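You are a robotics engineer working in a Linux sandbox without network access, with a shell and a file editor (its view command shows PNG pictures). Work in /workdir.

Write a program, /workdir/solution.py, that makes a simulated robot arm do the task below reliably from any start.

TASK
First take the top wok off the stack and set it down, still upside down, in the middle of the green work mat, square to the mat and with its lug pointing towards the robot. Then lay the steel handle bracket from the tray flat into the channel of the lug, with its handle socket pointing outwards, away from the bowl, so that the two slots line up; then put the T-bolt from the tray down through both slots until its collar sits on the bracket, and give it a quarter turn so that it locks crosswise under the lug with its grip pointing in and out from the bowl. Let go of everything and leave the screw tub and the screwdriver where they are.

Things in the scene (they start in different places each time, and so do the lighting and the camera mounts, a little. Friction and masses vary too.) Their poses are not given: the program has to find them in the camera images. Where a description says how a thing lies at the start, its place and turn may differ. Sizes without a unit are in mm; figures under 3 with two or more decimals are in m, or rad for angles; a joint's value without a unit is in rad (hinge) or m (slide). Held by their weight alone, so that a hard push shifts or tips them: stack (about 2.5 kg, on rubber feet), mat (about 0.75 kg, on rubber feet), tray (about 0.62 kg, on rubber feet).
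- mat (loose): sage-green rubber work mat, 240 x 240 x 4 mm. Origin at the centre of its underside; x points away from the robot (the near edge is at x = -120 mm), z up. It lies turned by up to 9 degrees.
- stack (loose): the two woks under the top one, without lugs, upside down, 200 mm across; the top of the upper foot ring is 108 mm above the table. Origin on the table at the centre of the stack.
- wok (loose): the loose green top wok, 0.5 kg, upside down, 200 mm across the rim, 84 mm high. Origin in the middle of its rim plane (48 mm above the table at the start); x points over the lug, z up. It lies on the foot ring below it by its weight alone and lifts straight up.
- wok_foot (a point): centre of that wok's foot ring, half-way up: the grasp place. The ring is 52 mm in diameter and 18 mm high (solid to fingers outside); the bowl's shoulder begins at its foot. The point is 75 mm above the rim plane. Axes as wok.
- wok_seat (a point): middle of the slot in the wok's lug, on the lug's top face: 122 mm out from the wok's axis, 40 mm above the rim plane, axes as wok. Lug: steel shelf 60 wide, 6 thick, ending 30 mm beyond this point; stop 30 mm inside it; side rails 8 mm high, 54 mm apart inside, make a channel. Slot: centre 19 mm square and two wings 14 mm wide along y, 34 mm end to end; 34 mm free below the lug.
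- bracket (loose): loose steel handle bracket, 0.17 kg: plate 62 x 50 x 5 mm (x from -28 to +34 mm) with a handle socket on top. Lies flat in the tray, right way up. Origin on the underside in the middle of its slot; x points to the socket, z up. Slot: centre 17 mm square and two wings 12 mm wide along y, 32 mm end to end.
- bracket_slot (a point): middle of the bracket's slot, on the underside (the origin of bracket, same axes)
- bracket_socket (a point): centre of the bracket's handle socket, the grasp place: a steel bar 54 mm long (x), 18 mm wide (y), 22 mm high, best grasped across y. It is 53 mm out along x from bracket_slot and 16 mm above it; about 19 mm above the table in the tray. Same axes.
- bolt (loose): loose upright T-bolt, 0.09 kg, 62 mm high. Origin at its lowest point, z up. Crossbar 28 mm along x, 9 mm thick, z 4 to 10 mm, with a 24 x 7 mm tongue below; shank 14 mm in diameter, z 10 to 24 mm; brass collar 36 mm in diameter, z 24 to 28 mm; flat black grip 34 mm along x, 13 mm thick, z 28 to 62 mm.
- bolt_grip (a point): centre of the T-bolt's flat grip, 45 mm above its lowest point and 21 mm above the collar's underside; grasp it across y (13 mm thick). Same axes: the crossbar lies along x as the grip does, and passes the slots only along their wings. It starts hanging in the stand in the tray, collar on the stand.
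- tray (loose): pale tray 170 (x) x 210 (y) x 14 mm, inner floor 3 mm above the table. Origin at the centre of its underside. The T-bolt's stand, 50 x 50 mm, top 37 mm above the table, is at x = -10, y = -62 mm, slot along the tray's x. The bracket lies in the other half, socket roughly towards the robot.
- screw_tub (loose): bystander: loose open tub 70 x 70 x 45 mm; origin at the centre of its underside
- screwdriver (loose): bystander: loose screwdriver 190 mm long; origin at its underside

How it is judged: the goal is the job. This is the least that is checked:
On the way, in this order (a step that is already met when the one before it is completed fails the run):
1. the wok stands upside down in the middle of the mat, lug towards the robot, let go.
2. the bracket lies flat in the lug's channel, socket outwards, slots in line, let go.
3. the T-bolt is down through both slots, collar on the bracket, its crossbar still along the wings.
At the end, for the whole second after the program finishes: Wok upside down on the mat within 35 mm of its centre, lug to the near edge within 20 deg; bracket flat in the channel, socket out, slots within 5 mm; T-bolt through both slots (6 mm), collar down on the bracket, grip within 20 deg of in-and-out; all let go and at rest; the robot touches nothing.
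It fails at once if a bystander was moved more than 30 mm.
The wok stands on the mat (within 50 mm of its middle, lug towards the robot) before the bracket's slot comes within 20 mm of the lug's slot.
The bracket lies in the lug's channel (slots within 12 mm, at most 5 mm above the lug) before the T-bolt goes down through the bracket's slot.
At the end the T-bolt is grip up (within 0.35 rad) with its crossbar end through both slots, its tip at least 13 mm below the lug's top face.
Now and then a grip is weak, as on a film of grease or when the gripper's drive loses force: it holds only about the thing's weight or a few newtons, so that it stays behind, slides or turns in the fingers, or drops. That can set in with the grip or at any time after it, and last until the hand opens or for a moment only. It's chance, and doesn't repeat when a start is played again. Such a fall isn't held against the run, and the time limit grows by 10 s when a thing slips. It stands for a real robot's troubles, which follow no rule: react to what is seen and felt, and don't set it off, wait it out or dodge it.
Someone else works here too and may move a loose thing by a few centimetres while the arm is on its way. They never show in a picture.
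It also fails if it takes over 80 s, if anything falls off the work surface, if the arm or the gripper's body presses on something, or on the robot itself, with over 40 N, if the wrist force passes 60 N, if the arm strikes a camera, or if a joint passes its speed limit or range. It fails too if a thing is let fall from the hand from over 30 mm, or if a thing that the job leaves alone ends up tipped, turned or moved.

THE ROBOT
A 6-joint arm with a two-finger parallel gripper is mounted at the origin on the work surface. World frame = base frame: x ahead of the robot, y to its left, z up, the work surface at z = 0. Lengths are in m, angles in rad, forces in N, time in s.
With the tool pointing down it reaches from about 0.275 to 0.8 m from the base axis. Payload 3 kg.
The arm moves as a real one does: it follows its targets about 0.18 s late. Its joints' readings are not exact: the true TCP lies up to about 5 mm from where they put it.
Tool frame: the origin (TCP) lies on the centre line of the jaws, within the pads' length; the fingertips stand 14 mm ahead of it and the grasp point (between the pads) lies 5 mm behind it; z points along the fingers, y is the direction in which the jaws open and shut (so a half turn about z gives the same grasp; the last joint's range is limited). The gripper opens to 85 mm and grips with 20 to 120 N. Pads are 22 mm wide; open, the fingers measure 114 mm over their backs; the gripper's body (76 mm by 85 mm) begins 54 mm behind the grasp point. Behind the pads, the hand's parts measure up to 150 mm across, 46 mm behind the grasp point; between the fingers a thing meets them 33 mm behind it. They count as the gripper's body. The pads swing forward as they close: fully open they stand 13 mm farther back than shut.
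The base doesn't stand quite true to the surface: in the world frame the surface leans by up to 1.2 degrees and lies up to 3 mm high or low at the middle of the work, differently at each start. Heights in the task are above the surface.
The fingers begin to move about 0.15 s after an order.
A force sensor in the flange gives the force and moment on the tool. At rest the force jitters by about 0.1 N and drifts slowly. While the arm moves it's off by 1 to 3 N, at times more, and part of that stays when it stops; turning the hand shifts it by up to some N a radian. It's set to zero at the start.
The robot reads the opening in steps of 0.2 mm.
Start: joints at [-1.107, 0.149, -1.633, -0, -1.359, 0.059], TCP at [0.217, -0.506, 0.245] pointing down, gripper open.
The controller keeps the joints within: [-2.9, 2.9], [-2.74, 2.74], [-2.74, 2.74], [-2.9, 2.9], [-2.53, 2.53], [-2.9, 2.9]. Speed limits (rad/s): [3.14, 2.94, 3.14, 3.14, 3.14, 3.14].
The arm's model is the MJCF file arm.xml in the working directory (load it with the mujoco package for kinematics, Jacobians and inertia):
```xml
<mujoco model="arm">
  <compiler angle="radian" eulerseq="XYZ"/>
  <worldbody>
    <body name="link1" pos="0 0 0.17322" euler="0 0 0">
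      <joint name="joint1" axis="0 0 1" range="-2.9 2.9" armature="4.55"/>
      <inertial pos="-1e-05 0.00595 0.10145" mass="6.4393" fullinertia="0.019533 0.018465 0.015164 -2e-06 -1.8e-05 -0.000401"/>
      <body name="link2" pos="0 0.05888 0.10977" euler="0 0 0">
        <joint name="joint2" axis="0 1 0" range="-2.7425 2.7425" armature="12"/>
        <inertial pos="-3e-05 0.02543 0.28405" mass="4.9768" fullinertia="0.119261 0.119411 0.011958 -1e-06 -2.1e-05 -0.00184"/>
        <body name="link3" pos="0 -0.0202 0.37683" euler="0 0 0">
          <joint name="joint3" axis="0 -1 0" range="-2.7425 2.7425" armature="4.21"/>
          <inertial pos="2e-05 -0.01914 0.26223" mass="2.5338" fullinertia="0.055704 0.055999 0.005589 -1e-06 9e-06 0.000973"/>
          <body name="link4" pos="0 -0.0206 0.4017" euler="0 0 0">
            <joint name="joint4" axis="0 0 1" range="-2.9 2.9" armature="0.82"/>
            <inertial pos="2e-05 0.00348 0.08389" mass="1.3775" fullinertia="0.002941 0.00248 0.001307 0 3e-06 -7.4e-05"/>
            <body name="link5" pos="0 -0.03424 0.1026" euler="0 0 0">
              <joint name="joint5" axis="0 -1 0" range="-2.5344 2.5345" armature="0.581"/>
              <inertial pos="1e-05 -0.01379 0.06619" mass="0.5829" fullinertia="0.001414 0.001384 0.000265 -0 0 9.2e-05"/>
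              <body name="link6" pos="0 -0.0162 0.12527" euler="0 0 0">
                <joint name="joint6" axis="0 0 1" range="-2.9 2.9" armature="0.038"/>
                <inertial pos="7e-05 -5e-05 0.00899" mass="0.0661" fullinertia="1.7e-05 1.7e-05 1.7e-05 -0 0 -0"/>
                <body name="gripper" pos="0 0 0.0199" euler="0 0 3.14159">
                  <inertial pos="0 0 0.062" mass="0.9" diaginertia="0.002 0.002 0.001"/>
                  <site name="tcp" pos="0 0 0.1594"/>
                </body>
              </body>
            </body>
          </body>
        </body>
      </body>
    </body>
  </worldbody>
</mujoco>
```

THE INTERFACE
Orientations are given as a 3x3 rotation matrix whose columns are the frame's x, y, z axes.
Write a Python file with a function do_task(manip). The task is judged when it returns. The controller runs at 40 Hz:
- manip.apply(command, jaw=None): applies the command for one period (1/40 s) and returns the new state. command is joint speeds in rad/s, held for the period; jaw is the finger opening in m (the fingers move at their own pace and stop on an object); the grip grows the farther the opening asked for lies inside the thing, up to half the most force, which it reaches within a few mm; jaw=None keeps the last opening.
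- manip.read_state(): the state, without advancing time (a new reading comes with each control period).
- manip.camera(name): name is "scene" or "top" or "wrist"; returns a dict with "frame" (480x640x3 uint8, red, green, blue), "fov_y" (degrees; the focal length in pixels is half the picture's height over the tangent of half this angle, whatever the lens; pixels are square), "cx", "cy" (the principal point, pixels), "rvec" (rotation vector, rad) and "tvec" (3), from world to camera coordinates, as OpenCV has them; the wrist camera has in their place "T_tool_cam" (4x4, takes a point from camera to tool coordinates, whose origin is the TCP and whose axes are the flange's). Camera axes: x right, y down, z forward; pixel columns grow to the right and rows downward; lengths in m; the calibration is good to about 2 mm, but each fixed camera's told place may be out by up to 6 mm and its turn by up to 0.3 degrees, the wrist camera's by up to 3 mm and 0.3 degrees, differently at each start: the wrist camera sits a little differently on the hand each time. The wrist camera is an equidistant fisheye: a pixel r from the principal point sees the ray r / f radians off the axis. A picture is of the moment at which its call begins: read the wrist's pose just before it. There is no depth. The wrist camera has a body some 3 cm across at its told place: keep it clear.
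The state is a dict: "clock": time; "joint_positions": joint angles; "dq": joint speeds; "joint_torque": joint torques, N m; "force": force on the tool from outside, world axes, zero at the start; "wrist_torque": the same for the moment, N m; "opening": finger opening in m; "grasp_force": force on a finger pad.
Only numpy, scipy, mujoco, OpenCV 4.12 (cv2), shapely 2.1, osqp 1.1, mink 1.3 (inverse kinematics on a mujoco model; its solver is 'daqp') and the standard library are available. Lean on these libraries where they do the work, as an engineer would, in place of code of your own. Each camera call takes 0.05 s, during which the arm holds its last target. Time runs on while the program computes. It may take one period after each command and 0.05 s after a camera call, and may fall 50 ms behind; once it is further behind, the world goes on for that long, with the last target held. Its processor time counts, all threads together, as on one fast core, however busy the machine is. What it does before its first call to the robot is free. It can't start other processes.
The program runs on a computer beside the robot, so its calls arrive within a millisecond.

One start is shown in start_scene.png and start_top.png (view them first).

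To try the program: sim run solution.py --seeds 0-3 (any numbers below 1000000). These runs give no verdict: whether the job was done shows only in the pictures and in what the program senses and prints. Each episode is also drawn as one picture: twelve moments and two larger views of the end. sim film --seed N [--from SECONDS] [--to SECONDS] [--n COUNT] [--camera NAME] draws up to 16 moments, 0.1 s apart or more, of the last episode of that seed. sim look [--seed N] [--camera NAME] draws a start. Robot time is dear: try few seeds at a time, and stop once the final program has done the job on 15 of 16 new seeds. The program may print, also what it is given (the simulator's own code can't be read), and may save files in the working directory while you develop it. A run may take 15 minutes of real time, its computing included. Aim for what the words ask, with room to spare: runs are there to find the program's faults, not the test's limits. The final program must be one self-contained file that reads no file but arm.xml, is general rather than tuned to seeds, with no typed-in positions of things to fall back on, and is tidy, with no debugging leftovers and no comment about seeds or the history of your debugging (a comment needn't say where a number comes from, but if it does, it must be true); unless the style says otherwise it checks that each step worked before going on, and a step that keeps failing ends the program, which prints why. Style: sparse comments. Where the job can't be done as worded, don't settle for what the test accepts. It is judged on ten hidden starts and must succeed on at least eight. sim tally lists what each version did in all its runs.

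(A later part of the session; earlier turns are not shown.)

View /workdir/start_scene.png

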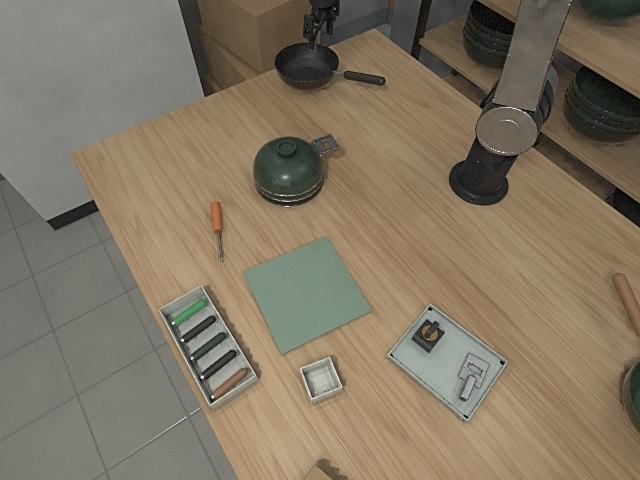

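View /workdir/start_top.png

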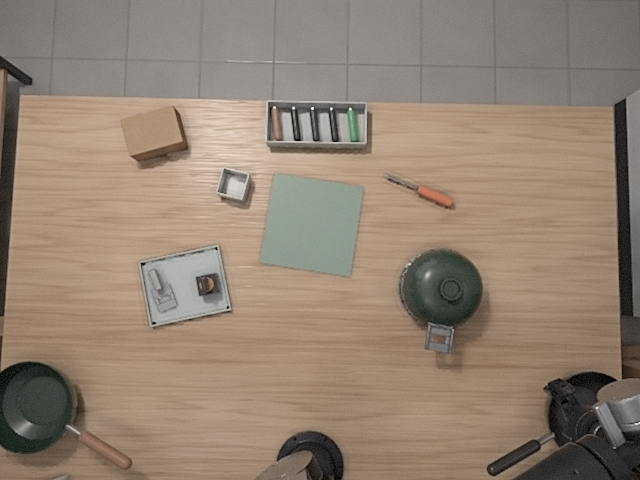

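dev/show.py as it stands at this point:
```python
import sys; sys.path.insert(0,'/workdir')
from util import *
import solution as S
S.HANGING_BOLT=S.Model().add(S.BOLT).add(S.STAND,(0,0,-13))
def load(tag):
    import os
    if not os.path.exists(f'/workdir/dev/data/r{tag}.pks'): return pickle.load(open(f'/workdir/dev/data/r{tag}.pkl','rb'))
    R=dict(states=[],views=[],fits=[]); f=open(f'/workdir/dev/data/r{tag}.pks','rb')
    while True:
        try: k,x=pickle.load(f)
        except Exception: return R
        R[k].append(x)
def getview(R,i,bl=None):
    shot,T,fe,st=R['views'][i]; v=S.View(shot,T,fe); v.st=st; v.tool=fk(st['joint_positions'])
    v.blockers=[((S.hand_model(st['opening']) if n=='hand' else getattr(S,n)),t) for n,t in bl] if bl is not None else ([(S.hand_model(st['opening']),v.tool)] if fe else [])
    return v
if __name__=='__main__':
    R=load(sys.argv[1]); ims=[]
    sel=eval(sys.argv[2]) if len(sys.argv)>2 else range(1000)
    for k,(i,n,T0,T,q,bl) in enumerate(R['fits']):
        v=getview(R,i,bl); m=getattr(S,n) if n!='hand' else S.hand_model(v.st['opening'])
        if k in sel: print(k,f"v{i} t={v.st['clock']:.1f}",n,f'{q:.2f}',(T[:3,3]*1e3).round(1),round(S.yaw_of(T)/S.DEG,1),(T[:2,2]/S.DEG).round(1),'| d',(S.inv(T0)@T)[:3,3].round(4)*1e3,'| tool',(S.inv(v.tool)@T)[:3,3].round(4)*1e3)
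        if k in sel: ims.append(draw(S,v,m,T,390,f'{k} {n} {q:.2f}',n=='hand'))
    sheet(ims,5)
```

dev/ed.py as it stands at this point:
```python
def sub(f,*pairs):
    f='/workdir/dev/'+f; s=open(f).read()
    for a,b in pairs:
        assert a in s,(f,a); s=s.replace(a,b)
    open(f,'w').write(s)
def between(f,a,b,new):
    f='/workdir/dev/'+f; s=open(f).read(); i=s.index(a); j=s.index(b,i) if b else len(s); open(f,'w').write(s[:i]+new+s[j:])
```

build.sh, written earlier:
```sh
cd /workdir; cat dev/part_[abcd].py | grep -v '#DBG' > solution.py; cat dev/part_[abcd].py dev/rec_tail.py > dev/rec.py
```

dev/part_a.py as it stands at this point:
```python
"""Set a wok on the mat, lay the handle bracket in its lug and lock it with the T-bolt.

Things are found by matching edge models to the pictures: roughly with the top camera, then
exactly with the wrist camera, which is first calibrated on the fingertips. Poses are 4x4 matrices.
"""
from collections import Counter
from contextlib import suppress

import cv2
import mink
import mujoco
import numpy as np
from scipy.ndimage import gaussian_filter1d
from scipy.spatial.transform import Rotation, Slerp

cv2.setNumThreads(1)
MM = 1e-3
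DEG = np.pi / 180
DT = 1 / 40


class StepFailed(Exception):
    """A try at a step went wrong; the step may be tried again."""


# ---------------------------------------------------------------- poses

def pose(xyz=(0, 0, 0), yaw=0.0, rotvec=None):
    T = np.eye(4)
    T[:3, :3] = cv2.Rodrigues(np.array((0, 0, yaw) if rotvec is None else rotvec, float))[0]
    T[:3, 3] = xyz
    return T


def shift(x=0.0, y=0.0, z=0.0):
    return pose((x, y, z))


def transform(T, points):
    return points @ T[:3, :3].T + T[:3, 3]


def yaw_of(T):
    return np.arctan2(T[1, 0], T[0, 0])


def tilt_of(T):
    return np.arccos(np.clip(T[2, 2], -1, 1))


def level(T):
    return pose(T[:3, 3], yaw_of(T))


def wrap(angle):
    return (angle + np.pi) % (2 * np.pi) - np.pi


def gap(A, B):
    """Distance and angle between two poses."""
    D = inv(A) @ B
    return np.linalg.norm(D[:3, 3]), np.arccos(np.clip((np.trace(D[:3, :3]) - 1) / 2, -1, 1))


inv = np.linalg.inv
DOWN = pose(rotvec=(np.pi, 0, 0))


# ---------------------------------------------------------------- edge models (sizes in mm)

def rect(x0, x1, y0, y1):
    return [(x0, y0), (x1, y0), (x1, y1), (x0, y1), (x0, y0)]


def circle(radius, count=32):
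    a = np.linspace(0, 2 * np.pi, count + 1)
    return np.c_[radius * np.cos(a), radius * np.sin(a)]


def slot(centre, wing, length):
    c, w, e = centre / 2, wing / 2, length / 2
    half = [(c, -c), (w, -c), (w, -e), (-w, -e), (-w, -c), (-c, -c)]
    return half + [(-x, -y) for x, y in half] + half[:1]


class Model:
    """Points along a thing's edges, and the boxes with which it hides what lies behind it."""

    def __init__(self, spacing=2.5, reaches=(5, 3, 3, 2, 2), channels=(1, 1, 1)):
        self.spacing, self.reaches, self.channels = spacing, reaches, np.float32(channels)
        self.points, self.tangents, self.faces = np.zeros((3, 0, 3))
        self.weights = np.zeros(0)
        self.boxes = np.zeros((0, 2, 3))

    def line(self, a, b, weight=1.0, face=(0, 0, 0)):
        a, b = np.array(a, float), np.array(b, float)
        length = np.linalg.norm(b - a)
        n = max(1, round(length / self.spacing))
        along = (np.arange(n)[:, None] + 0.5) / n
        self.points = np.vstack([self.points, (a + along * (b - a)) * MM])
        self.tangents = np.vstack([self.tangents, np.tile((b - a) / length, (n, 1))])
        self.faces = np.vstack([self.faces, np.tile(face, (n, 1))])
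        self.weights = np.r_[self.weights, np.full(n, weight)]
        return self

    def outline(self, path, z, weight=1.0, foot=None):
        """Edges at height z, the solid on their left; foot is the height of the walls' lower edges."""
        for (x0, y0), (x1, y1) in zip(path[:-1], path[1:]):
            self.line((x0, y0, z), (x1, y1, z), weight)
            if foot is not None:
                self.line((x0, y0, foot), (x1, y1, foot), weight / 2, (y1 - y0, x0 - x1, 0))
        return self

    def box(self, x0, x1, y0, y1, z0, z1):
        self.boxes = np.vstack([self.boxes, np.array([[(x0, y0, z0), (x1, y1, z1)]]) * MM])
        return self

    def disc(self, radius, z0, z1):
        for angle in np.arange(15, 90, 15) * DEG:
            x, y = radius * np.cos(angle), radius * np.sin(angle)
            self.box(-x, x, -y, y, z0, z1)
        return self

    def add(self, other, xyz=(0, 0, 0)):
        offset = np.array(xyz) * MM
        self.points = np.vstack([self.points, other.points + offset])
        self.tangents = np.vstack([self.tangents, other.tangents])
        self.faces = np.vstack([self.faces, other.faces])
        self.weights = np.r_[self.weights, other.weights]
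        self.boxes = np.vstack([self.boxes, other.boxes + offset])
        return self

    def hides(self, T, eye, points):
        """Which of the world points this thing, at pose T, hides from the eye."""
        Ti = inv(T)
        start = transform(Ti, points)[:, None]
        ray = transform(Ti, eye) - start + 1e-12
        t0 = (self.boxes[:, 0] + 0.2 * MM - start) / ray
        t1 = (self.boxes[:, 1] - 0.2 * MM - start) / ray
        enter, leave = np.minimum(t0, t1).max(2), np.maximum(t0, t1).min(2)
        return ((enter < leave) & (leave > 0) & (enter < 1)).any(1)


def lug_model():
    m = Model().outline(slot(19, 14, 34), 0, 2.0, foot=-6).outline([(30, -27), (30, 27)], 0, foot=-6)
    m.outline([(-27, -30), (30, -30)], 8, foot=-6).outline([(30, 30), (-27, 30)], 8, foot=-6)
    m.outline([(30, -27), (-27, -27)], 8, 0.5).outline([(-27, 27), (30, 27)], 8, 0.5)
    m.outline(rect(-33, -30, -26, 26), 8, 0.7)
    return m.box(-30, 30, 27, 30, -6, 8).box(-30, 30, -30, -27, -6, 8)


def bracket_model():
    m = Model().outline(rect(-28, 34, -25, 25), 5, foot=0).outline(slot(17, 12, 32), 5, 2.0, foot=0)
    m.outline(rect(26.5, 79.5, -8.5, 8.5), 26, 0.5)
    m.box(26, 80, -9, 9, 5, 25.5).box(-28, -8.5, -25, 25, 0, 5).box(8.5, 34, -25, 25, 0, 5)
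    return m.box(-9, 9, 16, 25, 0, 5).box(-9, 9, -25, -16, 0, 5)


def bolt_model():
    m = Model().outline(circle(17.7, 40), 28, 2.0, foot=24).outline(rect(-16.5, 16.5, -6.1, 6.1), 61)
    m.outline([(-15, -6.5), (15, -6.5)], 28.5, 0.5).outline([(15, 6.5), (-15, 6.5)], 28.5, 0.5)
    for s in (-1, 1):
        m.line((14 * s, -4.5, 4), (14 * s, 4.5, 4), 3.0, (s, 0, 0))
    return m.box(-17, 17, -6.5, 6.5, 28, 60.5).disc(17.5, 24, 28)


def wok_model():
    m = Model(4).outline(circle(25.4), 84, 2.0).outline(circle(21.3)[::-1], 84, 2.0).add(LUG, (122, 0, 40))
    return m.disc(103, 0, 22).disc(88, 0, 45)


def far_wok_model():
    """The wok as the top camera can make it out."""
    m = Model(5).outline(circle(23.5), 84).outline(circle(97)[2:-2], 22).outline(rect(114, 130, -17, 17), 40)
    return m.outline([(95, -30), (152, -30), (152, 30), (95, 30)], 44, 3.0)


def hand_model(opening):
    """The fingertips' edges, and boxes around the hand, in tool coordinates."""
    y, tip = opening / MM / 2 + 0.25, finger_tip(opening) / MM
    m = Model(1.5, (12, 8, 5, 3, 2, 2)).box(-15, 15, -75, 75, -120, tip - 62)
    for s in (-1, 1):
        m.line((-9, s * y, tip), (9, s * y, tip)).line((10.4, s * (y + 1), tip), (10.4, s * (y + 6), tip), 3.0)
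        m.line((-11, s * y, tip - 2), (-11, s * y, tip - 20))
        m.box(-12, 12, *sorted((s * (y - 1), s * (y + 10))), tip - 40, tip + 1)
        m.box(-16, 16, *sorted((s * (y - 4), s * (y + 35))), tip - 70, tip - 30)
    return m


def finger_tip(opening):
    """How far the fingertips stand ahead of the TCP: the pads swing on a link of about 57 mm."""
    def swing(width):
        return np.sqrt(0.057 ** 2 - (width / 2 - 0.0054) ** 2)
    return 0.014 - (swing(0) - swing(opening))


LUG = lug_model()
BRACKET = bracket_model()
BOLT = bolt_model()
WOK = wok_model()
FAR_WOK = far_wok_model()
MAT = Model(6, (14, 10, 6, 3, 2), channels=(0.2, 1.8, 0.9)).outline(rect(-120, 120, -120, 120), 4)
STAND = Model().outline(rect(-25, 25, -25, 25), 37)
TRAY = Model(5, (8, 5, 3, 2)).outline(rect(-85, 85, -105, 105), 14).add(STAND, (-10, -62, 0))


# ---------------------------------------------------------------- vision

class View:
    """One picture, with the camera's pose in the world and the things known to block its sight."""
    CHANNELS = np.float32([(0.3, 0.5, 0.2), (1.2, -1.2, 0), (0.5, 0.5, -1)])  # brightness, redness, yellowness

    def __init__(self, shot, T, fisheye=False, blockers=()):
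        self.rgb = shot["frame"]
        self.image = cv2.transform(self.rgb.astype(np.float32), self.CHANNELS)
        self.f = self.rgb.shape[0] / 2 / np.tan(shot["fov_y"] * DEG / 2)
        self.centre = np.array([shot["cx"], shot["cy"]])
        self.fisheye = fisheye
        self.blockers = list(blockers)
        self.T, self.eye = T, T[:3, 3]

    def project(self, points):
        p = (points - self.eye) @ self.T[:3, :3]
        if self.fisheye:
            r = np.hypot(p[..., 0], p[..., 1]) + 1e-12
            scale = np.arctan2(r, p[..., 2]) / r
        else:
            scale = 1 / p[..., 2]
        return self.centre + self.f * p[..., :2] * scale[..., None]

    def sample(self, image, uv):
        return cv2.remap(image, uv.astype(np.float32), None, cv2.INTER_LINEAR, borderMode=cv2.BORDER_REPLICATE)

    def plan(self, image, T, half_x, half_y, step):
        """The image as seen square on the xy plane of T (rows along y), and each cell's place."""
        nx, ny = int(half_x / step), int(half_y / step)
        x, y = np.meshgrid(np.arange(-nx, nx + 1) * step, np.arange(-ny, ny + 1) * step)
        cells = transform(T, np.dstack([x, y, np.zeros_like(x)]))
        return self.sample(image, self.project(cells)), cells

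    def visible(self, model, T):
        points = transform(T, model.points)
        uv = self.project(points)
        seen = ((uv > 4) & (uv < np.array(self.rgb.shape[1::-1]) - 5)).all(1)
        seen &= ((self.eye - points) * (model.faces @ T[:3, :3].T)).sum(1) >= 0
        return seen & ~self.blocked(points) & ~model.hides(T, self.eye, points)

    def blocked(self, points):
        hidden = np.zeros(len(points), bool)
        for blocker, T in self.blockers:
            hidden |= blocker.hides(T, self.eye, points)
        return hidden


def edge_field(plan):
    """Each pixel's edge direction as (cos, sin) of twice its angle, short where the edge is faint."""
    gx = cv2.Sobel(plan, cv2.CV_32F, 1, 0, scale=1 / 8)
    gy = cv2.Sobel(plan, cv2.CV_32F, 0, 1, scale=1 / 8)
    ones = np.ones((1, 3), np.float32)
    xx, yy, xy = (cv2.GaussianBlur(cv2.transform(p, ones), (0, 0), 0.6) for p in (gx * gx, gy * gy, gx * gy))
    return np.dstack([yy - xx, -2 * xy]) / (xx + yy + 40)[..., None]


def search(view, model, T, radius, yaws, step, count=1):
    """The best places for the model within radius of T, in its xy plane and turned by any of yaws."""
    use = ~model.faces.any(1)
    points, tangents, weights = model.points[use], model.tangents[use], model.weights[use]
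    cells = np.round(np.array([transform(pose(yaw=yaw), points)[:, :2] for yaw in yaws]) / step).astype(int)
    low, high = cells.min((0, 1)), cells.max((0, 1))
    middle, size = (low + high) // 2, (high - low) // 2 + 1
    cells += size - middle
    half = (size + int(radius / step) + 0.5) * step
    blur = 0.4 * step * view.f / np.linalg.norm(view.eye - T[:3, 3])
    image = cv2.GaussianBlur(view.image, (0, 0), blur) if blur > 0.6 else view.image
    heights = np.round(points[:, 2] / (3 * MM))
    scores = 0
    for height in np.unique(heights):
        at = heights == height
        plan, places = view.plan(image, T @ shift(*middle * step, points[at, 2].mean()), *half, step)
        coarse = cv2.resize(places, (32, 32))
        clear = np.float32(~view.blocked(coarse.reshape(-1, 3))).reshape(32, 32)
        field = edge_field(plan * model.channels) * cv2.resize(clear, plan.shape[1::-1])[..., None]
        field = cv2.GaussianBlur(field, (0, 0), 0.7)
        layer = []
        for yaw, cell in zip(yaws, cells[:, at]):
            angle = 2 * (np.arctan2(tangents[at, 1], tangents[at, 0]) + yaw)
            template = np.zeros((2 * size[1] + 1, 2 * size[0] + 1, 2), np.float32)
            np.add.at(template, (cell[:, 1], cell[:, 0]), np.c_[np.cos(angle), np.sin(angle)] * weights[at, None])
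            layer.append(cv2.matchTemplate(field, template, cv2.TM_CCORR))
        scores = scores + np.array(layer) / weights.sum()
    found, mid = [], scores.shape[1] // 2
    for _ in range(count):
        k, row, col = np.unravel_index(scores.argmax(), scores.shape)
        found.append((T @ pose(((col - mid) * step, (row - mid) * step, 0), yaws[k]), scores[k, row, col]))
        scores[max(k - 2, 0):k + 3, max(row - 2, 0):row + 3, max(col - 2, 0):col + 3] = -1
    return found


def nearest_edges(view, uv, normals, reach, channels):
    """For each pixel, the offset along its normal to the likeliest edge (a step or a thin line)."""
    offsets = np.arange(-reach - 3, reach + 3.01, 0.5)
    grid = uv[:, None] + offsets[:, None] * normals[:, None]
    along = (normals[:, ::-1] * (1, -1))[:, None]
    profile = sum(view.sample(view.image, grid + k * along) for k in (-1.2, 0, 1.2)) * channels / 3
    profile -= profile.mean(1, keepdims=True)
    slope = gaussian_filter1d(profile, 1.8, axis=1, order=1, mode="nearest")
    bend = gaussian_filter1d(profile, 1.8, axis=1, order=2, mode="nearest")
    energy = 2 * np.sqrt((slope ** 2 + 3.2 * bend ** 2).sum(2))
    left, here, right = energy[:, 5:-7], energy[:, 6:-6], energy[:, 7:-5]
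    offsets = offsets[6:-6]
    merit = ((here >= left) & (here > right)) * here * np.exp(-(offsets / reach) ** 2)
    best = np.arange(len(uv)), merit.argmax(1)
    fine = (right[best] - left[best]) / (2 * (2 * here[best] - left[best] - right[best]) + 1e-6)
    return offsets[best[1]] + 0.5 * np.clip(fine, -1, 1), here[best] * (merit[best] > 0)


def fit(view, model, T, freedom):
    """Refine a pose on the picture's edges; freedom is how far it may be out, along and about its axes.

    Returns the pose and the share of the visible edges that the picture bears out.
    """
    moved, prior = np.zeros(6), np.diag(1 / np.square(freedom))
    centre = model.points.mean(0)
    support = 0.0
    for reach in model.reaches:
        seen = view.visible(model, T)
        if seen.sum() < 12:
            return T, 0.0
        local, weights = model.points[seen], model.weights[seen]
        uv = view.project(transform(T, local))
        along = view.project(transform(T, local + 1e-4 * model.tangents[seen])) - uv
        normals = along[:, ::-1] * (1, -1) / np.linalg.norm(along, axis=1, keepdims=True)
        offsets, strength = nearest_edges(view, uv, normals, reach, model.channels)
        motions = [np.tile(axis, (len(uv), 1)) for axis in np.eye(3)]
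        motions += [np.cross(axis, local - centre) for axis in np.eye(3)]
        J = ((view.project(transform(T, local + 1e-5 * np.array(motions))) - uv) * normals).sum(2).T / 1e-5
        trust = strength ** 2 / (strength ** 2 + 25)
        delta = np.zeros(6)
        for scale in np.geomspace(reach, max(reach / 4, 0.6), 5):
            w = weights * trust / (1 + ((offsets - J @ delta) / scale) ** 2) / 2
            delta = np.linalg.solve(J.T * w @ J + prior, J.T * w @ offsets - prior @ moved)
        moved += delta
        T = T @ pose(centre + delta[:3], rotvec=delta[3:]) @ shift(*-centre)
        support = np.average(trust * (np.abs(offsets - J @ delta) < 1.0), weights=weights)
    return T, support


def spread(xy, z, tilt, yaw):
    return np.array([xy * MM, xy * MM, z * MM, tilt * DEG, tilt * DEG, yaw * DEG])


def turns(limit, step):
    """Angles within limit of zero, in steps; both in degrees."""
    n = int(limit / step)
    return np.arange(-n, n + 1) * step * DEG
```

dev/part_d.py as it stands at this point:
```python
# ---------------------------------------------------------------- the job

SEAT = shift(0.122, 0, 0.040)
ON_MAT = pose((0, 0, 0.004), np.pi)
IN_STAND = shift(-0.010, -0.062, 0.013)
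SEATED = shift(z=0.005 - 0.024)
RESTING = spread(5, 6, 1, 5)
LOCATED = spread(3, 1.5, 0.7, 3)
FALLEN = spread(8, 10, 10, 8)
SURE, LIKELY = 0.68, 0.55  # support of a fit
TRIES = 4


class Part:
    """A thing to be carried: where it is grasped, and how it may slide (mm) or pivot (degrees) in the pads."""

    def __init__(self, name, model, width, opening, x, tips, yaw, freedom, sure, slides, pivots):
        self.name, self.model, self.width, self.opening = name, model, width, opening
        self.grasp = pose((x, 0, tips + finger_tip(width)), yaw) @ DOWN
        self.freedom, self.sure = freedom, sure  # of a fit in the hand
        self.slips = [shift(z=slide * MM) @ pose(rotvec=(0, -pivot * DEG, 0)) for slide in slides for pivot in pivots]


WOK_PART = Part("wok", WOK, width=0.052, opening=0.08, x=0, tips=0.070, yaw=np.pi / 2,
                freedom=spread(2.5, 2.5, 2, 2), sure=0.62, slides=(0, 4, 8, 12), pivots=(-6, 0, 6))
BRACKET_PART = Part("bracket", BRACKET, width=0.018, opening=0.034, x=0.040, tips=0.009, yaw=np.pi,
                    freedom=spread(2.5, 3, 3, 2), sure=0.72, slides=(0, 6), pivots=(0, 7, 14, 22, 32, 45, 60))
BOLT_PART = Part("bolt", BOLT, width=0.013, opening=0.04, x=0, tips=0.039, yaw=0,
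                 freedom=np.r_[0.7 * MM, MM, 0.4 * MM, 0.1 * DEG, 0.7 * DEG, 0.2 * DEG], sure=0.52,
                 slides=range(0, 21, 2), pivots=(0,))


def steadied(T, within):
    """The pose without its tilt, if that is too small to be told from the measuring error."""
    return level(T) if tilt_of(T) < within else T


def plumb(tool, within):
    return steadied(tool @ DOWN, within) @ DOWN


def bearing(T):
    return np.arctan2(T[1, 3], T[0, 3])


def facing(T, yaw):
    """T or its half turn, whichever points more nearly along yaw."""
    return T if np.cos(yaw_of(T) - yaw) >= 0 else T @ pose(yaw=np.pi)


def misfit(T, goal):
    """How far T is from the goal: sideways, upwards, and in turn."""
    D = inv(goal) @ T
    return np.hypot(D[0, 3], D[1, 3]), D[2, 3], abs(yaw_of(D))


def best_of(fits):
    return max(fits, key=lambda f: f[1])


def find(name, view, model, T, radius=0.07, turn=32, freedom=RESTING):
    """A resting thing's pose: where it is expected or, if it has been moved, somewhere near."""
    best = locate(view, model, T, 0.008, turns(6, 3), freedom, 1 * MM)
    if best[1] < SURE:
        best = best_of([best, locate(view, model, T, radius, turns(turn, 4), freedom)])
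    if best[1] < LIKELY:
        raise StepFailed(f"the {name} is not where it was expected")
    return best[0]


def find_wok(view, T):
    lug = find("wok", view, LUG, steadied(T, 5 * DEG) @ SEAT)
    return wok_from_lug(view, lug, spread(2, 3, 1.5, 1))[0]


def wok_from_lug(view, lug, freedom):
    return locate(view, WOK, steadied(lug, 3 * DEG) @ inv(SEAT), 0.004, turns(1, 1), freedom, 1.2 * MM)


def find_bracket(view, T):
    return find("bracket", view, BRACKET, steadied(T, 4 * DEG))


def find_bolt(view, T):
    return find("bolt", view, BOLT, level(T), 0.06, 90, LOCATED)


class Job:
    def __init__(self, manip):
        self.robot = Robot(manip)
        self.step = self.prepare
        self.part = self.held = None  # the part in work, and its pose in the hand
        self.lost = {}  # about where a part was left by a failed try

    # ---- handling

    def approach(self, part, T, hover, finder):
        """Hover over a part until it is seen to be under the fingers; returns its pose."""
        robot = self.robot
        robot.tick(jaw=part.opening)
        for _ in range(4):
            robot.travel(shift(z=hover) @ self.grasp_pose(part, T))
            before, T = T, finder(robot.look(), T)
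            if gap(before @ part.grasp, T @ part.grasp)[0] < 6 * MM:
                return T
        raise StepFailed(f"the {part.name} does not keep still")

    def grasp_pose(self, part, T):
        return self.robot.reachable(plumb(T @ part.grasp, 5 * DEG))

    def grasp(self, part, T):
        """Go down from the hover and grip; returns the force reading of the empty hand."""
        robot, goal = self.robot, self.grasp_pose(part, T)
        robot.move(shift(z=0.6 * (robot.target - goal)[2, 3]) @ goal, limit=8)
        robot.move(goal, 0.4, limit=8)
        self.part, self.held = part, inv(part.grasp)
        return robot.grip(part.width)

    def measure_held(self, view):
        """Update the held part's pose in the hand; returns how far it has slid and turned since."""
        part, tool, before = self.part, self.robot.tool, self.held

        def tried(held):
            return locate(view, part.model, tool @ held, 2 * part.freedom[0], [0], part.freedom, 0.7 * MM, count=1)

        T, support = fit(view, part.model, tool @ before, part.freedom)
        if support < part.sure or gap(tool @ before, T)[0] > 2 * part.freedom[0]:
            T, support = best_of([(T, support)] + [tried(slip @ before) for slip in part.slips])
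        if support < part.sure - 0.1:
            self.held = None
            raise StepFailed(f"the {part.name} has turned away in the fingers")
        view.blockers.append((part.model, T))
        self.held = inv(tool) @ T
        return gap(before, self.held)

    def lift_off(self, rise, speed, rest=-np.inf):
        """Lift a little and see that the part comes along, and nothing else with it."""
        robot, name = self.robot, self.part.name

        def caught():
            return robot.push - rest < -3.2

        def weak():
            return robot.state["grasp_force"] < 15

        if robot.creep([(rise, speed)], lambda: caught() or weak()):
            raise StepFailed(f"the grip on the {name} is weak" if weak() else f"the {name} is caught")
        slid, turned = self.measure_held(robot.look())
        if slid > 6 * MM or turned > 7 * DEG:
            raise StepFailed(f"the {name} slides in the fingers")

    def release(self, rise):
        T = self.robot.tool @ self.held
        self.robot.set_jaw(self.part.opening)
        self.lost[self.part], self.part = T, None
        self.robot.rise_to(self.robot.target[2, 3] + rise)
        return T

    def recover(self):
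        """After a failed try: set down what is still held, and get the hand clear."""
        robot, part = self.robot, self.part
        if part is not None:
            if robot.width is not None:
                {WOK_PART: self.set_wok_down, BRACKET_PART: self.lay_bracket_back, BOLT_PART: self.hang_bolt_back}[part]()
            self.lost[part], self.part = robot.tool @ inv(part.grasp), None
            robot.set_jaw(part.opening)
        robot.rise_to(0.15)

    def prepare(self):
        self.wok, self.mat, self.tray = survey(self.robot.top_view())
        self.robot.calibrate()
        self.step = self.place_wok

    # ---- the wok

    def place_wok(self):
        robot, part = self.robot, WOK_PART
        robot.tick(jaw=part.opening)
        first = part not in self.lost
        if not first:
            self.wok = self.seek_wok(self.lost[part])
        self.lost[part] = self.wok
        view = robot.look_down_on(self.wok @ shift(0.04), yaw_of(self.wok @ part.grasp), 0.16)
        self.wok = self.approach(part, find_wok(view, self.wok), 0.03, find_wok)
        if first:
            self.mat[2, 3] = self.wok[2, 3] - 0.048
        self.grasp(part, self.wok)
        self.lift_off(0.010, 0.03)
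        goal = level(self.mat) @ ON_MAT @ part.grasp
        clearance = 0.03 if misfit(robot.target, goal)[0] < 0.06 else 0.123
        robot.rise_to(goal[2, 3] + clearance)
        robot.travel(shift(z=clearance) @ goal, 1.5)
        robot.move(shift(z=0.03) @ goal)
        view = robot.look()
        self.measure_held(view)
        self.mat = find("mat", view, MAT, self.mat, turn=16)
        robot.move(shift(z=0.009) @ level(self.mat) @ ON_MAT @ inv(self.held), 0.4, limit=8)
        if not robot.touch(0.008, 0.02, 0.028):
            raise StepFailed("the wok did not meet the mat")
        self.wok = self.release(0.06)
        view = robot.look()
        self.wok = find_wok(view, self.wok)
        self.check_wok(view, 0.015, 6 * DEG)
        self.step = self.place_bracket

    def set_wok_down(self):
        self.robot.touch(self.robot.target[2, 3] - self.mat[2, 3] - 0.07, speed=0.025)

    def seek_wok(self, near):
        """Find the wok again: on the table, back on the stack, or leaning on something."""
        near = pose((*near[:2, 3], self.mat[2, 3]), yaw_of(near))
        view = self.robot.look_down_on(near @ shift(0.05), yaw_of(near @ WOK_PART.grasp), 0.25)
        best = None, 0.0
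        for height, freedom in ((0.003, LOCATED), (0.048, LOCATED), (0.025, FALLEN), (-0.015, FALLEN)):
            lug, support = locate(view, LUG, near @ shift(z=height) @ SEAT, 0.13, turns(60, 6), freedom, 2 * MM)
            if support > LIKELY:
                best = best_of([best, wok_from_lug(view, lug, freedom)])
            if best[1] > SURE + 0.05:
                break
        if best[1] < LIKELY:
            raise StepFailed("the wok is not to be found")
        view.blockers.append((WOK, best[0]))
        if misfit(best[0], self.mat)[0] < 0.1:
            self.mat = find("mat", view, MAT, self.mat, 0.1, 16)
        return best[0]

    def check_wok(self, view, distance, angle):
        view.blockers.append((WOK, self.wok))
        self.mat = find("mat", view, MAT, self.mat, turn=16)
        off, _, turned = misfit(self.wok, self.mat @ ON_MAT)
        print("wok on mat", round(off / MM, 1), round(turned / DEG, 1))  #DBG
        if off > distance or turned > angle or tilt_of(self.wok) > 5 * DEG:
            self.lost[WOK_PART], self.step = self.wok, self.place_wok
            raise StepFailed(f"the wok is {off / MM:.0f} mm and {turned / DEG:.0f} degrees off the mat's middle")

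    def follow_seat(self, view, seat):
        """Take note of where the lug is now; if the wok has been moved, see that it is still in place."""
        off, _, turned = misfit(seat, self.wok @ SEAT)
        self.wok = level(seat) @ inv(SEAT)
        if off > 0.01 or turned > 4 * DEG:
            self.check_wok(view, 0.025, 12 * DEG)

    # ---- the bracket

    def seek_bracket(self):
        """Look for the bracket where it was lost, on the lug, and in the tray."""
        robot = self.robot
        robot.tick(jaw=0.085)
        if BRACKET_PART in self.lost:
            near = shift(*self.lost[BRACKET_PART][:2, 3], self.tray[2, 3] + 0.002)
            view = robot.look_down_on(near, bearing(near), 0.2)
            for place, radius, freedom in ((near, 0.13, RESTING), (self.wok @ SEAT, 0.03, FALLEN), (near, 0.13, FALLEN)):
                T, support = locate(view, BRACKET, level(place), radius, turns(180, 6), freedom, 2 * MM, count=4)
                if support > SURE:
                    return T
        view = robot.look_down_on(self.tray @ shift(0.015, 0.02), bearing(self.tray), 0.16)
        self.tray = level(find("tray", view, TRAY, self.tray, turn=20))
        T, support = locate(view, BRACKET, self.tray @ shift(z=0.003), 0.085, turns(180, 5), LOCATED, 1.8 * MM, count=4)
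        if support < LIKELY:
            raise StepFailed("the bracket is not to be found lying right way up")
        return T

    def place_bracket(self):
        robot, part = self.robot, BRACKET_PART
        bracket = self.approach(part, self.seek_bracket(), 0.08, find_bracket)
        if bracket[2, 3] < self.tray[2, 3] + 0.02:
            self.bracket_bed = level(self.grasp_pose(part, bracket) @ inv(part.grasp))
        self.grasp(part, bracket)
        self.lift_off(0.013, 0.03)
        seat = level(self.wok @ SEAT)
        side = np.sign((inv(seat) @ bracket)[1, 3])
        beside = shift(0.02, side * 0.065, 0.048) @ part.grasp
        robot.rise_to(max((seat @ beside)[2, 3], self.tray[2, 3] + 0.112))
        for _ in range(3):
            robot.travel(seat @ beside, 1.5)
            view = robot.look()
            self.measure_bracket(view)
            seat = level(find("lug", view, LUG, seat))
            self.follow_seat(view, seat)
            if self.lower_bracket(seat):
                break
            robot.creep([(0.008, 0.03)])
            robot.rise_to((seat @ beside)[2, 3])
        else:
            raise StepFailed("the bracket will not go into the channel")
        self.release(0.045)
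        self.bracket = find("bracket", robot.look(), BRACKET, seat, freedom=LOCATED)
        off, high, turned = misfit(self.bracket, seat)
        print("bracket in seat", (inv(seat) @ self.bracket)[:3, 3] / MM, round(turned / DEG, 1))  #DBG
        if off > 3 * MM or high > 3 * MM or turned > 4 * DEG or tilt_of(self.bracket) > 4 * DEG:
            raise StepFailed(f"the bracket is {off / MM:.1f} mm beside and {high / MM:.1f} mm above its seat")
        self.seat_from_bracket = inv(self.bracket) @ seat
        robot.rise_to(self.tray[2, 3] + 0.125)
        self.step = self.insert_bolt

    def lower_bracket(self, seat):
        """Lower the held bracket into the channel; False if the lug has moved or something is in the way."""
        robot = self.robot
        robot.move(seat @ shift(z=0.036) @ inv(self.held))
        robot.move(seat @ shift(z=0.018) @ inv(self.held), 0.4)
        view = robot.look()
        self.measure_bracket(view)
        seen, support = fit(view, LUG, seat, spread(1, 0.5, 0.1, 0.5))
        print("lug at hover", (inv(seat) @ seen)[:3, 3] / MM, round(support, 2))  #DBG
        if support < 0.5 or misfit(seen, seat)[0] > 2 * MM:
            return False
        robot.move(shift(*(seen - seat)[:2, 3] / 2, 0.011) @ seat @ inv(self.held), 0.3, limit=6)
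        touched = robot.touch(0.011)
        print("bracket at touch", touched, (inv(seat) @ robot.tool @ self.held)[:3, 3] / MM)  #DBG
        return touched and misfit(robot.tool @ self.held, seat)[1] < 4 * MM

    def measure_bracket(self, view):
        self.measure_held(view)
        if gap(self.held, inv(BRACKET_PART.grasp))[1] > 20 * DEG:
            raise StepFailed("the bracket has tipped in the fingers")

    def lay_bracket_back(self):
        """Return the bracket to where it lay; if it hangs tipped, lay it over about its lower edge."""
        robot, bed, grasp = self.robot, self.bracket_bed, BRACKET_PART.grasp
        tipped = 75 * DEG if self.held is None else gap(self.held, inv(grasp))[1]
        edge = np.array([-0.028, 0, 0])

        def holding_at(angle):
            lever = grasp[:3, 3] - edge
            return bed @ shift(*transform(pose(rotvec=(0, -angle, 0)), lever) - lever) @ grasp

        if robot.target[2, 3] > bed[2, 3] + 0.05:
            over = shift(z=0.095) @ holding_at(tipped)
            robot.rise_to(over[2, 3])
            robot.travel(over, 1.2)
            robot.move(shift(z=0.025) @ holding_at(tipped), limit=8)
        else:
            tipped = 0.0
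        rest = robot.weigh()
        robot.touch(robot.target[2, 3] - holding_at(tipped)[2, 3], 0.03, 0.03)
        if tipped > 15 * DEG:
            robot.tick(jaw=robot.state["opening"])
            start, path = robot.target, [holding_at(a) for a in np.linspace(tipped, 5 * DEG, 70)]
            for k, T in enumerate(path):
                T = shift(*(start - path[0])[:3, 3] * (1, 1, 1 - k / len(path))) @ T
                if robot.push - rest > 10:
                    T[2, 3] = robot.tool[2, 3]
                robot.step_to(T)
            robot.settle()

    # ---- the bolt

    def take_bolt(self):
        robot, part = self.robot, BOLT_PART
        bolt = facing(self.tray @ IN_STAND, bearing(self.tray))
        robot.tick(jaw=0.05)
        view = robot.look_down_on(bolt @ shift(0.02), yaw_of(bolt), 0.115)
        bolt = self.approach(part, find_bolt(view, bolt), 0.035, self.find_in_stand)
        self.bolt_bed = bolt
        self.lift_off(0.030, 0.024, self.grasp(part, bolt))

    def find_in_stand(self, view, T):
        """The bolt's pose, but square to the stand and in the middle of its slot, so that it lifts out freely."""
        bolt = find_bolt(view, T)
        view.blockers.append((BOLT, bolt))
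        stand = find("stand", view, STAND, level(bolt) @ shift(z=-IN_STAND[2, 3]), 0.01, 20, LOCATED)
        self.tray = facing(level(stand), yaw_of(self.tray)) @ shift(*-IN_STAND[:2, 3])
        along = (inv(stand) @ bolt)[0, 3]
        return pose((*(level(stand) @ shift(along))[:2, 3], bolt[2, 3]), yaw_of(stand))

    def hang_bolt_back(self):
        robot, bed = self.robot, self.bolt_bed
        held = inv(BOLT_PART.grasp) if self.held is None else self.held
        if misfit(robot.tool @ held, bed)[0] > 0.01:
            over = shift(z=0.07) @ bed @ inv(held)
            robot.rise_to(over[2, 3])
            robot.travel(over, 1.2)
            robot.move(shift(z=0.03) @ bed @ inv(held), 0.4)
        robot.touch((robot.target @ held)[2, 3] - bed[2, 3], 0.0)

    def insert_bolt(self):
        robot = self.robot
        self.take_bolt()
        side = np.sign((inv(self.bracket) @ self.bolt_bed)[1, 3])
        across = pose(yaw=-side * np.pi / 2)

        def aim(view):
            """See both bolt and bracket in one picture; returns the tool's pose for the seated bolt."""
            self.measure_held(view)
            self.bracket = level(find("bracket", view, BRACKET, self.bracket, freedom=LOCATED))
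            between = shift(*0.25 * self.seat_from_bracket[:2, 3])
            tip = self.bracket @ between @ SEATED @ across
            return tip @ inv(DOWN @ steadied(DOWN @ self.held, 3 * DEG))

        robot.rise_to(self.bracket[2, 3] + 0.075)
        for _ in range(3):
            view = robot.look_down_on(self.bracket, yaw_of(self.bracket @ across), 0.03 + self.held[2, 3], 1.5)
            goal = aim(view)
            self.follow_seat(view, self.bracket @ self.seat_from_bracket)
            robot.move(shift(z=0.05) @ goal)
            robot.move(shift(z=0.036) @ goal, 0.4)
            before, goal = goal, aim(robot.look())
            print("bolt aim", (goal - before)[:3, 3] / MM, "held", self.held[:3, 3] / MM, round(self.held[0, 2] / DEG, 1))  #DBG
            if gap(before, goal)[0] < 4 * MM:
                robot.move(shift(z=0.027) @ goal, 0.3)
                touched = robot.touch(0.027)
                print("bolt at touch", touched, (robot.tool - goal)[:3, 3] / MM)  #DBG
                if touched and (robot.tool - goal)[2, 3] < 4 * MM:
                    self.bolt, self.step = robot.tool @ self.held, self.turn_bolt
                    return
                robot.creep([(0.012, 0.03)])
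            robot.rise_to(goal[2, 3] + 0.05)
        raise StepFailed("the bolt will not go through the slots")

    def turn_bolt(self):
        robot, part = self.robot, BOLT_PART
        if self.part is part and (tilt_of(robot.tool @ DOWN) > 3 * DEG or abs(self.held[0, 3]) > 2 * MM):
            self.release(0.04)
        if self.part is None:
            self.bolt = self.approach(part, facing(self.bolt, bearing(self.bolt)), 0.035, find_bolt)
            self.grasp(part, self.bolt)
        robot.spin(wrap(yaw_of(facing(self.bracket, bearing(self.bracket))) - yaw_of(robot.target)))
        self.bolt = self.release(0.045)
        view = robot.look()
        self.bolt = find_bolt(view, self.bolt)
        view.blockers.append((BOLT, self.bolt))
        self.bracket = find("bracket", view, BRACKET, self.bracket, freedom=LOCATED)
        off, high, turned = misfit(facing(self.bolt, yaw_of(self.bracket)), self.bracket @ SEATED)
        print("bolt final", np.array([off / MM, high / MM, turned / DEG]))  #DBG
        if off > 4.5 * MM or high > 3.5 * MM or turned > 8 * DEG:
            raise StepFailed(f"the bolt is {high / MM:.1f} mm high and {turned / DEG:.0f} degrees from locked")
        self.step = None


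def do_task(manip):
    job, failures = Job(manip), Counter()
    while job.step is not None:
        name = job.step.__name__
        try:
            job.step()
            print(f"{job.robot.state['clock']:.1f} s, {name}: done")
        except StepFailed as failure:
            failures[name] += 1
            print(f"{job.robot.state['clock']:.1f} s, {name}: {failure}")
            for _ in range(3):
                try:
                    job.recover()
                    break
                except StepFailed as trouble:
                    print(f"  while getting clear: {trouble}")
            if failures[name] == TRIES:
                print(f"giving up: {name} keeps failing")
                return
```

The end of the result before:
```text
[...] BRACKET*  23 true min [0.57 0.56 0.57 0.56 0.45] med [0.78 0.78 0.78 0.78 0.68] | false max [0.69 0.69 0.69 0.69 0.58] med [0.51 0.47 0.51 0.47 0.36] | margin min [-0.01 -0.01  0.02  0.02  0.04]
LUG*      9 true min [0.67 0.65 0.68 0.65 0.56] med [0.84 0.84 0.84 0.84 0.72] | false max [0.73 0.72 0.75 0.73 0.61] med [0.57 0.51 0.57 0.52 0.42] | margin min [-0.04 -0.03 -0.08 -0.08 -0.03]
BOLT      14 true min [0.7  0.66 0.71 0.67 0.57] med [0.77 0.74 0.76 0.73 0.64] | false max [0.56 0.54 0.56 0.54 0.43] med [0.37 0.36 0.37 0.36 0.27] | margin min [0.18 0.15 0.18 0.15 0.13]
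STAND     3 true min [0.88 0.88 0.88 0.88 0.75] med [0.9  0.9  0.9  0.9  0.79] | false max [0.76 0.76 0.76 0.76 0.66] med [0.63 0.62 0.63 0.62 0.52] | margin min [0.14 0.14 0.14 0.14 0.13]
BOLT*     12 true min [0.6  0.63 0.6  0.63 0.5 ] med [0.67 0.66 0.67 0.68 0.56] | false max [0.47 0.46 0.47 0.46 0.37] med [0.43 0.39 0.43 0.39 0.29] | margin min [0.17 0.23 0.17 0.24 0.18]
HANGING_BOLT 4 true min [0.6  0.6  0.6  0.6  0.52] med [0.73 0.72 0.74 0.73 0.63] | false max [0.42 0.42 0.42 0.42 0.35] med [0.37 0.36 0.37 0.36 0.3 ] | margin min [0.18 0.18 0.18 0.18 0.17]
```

```bash
cd /workdir/dev; cat > t8.py <<'E'
from show import *
import copy
exec(open('t7.py').read().split('rng=')[0])
ims=[]
for tag in ('7645','7045','4248','0659'):
  R=load(tag); seen=set()
  for k,(i,n,T0,T,q,bl) in enumerate(R['fits']):
    st=R['views'][i][3]
    if n=='BRACKET' and 15<st['opening']*1e3<19 and i not in seen:
        seen.add(i); v=getview(R,i,bl); m=copy.copy(S.BRACKET); m.reaches=(1.5,1.5,1.5)
        X,q2=S.fit(v,m,T0,S.spread(.5,.3,.3,.3))
        print(tag,k,round(st['clock'],1),'at prior',scores(v,S.BRACKET,T0)[[0,2]].round(2),'fit',round(q,2),(S.inv(v.tool)@T)[:3,3].round(4)*1e3,round((S.inv(v.tool)@T)[0,2]/S.DEG,1),'tight',round(q2,2),(S.inv(v.tool)@X)[:3,3].round(4)*1e3)
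        if tag=='7645' and st['clock']<23: ims+=[draw(S,v,S.BRACKET,T0,630),draw(S,v,S.BRACKET,T,630)]
sheet(ims[3:],3)
E
python t8.py
```

View /workdir/m.png

```text
7645 17 19.0 at prior [0.64 0.64] fit 0.69 [39.6 -0.1 23.8] 0.8 tight 0.66 [39.7 -0.1 23.2]
7645 32 21.3 at prior [0.78 0.78] fit 0.73 [39.8 -0.1 24.9] 2.1 tight 0.8 [39.6 -0.1 23.9]
7645 34 22.7 at prior [0.55 0.55] fit 0.56 [39.9 -0.2 24.4] 1.5 tight 0.53 [39.9 -0.1 24.9]
7645 51 38.3 at prior [0.61 0.61] fit 0.69 [40.  -0.2 23.1] 0.8 tight 0.64 [40.  -0.2 23.1]
7645 66 40.6 at prior [0.66 0.69] fit 0.81 [40.2 -0.2 24.3] 2.3 tight 0.69 [40.3 -0.2 23.2]
7645 68 42.3 at prior [0.65 0.65] fit 0.67 [40.2 -0.2 24.1] 1.9 tight 0.65 [40.1 -0.2 24.2]
7045 18 18.2 at prior [0.64 0.65] fit 0.81 [39.5 -0.1 24.4] -0.0 tight 0.78 [39.7 -0.  23.5]
7045 19 20.4 at prior [0.8 0.8] fit 0.78 [39.4 -0.  24.8] 0.4 tight 0.83 [39.4 -0.1 24.4]
7045 21 22.0 at prior [0.84 0.84] fit 0.86 [39.5  0.  24.4] 0.1 tight 0.83 [39.4  0.  24.7]
4248 17 18.0 at prior [0.66 0.66] fit 0.75 [39.9  0.1 24.4] 0.1 tight 0.69 [39.9  0.  23.3]
4248 18 20.5 at prior [0.76 0.76] fit 0.73 [39.9  0.1 25.5] 1.9 tight 0.79 [40.   0.1 24.5]
4248 20 22.2 at prior [0.71 0.71] fit 0.9 [40.   0.1 24.4] -0.0 tight 0.79 [39.8  0.2 25.3]
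0659 28 19.1 at prior [0.25 0.27] fit 0.85 [39.4  0.  23.4] 1.1 tight 0.56 [39.4 -0.4 27.2]
0659 29 21.2 at prior [0.79 0.79] fit 0.8 [39.3 -0.  23.3] 1.5 tight 0.76 [39.3 -0.  23.3]
0659 31 22.6 at prior [0.81 0.81] fit 0.81 [39.5 -0.1 23.2] 0.7 tight 0.81 [39.4 -0.1 23.4]
```

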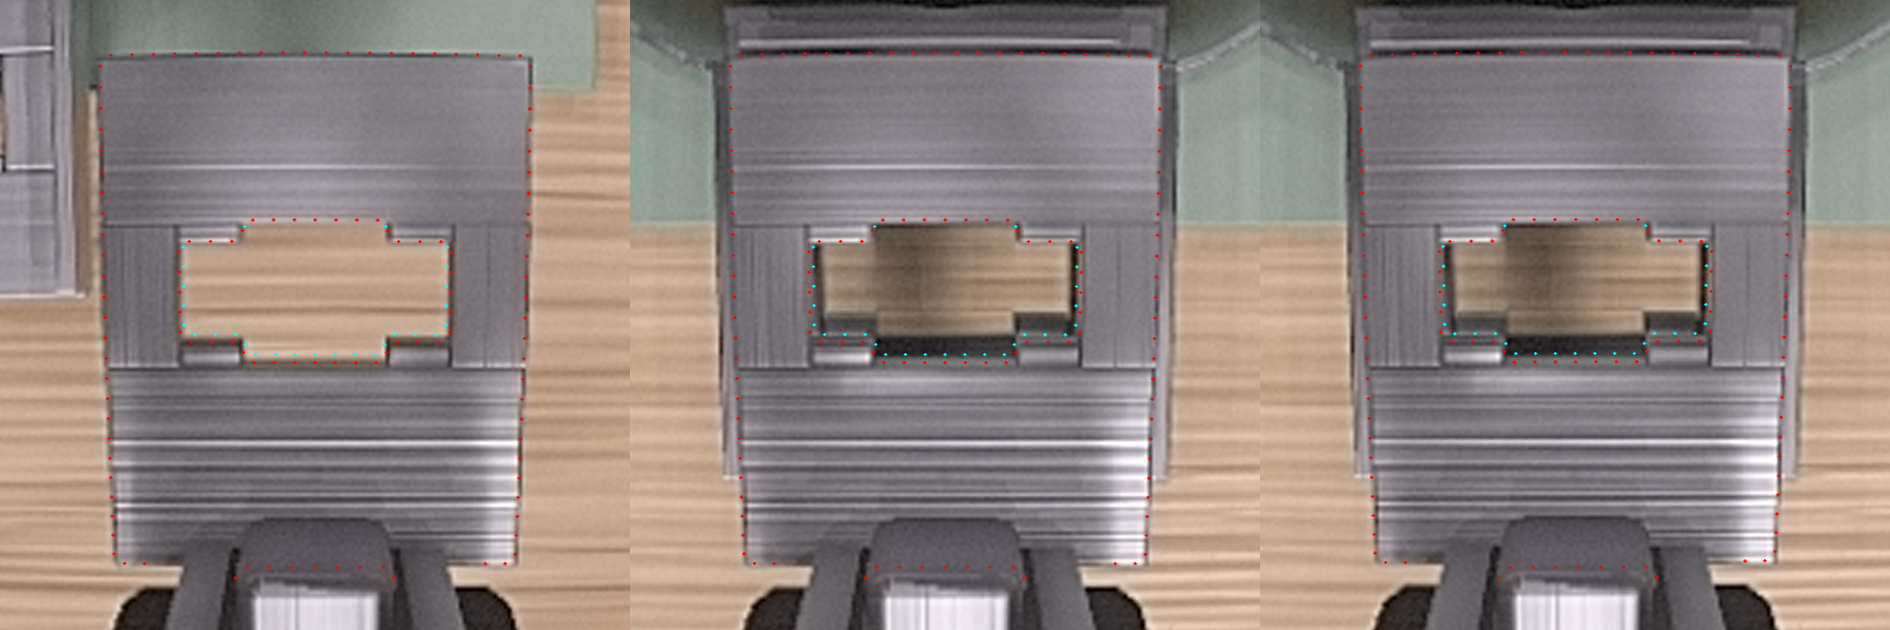

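```bash
cd /workdir/dev; python - <<'E'
from ed import *
sub('part_a.py',
("(np.abs(offsets - J @ delta) < 1.0)","(np.abs(offsets - J @ delta) < tolerance)"),
("    support = 0.0\n    for reach","    tolerance = max(1.0, 0.55 * MM * view.f / np.linalg.norm(transform(T, centre) - view.eye))\n    support = 0.0\n    for reach"))
sub('part_d.py',
('''        if support < part.sure - 0.1:
''','''        unmoved = gap(tool @ before, T)[0] < 1.5 * MM
        if support < part.sure - (0.25 if unmoved else 0.1):
'''),
("sure=0.52,","sure=0.6,"),("sure=0.62,","sure=0.68,"),
('''    def lift_off(self''','''    def placing(self, T):
        """The tool's pose that puts the held part at T."""
        return T @ inv(DOWN @ steadied(DOWN @ self.held, 2.5 * DEG))

    def lift_off(self'''),
("robot.move(seat @ shift(z=0.036) @ inv(self.held))","robot.move(self.placing(seat @ shift(z=0.036)))"),
("robot.move(seat @ shift(z=0.018) @ inv(self.held), 0.4)","robot.move(self.placing(seat @ shift(z=0.018)), 0.4)"),
("robot.move(shift(*(seen - seat)[:2, 3] / 2, 0.011) @ seat @ inv(self.held), 0.3, limit=6)","robot.move(self.placing(shift(*(seen - seat)[:2, 3] / 2, 0.011) @ seat), 0.3, limit=6)"),
('''            between = shift(*0.25 * self.seat_from_bracket[:2, 3])
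            tip = self.bracket @ between @ SEATED @ across
            return tip @ inv(DOWN @ steadied(DOWN @ self.held, 3 * DEG))
''','''            towards_seat = shift(*0.25 * self.seat_from_bracket[:2, 3])
            return self.placing(self.bracket @ towards_seat @ SEATED @ across)
'''),
('''        self.bracket = find("bracket", view, BRACKET, self.bracket, freedom=LOCATED)
        off, high, turned = misfit(facing''','''        self.bracket, support = fit(view, BRACKET, self.bracket, LOCATED)
        if support < LIKELY:
            self.bracket = find("bracket", view, BRACKET, self.bracket, freedom=LOCATED)
        off, high, turned = misfit(facing'''),
('''f"the bolt is {high / MM:.1f} mm high and {turned / DEG:.0f} degrees from locked"''','''f"the bolt is {off / MM:.0f} mm aside, {high / MM:.0f} mm high, {turned / DEG:.0f} degrees off"'''),
)
between('part_d.py','''        else:
            tipped = 0.0
''','    # ---- the bolt','''        rest = robot.weigh()
        robot.touch(robot.target[2, 3] - (bed @ grasp)[2, 3], speed=0.03)
        angles = np.arange(tipped, 5 * DEG, -DEG)
        path = [T for T in map(holding_at, angles) if T[2, 3] < robot.target[2, 3] + 2 * MM]
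        if len(path) > 10:
            robot.tick(jaw=robot.state["opening"] + 0.7 * MM)
            aside = (robot.target - path[0])[:2, 3]
            for T in path:
                T = shift(*aside) @ T
                if robot.push - rest > 10:
                    T[2, 3] = robot.tool[2, 3]
                robot.step_to(T)
            robot.settle()

''')
E
sh build.sh; cd ..; sim run dev/rec.py --seeds 6-9
```

```text
seed 6: ran (41.11 s, 1.31 s of it while the program computed)
  peaks (forces smoothed over 0.04 s; joint_speed as a share of its limit): {'wrist_N': 30.62, 'joint_speed': 0.72}
  printed:
    rec 1859
    1.1 s, prepare: done
    wok on mat 0.8 0.1
    13.1 s, place_wok: done
    lug at hover [ 0.03  0.15 -0.3 ] 0.78
    bracket at touch True [-0.58 -0.32 -0.77]
    bracket in seat [-0.42 -0.37 -1.03] 0.1
    25.6 s, place_bracket: done
    bolt aim [-0.19 -0.63 -0.02] held [-0.31 -0.32 53.33] 1.7
    bolt at touch True [ 0.43 -0.36 -0.1 ]
    37.1 s, insert_bolt: done
    bolt final [0.68 0.86 0.52]
    39.8 s, turn_bolt: done
seed 7: ran (40.85 s, 1.35 s of it while the program computed)
  peaks (forces smoothed over 0.04 s; joint_speed as a share of its limit): {'wrist_N': 24.48, 'joint_speed': 0.73}
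  printed:
    rec 6229
    1.1 s, prepare: done
    wok on mat 1.5 0.1
    12.0 s, place_wok: done
    lug at hover [ 0.18 -0.49  0.4 ] 0.71
    bracket at touch True [-0.46 -0.24  0.47]
    bracket in seat [-0.28 -0.21  0.19] 0.1
    24.7 s, place_bracket: done
    bolt aim [0.02 0.24 0.92] held [ 0.73 -0.27 53.32] -0.3
    bolt at touch True [ 0.53 -0.21 -1.96]
    36.8 s, insert_bolt: done
    bolt final [ 0.96 -3.08  1.15]
    39.5 s, turn_bolt: done
seed 8: ran (42.07 s, 1.92 s of it while the program computed)
  peaks (forces smoothed over 0.04 s; joint_speed as a share of its limit): {'wrist_N': 24.92, 'joint_speed': 0.73}; upsets: ['mat was moved 16 mm at 9.7 s']
  printed:
    rec 7814
    1.4 s, prepare: done
    wok on mat 0.9 0.0
    13.1 s, place_wok: done
    lug at hover [ 0.41 -0.06  0.07] 0.69
    bracket at touch True [-0.23 -0.58 -0.18]
    bracket in seat [-0.31 -0.34  0.51] 0.1
    25.9 s, place_bracket: done
    bolt aim [-0.53  0.3  -0.04] held [ 0.1   0.09 53.37] 1.4
    bolt at touch True [ 0.46  0.25 -2.62]
    38.0 s, insert_bolt: done
    bolt final [ 1.44 -3.27  1.19]
    40.7 s, turn_bolt: done
seed 9: ran (41.72 s, 1.67 s of it while the program computed)
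  peaks (forces smoothed over 0.04 s; joint_speed as a share of its limit): {'wrist_N': 24.89, 'joint_speed': 0.72}; upsets: ['mat was moved 22 mm at 8.5 s']
  printed:
    rec 6807
    1.1 s, prepare: done
    wok on mat 1.2 0.2
    12.3 s, place_wok: done
    lug at hover [-0.21 -0.13 -0.26] 0.72
    bracket at touch True [-0.69  0.09 -0.77]
    bracket in seat [-0.95  0.1  -0.3 ] 0.1
    25.7 s, place_bracket: done
    bolt aim [ 0.9  -0.65  1.9 ] held [-0.51  0.   53.3 ] 1.7
    bolt at touch True [ 0.48  0.06 -1.9 ]
    37.7 s, insert_bolt: done
    bolt final [ 2.69 -4.38  1.17]
    40.4 s, turn_bolt: done
seed 6 drawn, picture: /workdir/pics/film_15_6.png
seed 7 drawn, picture: /workdir/pics/film_15_7.png
seed 8 drawn, picture: /workdir/pics/film_15_8.png
seed 9 drawn, picture: /workdir/pics/film_15_9.png
4 run
```

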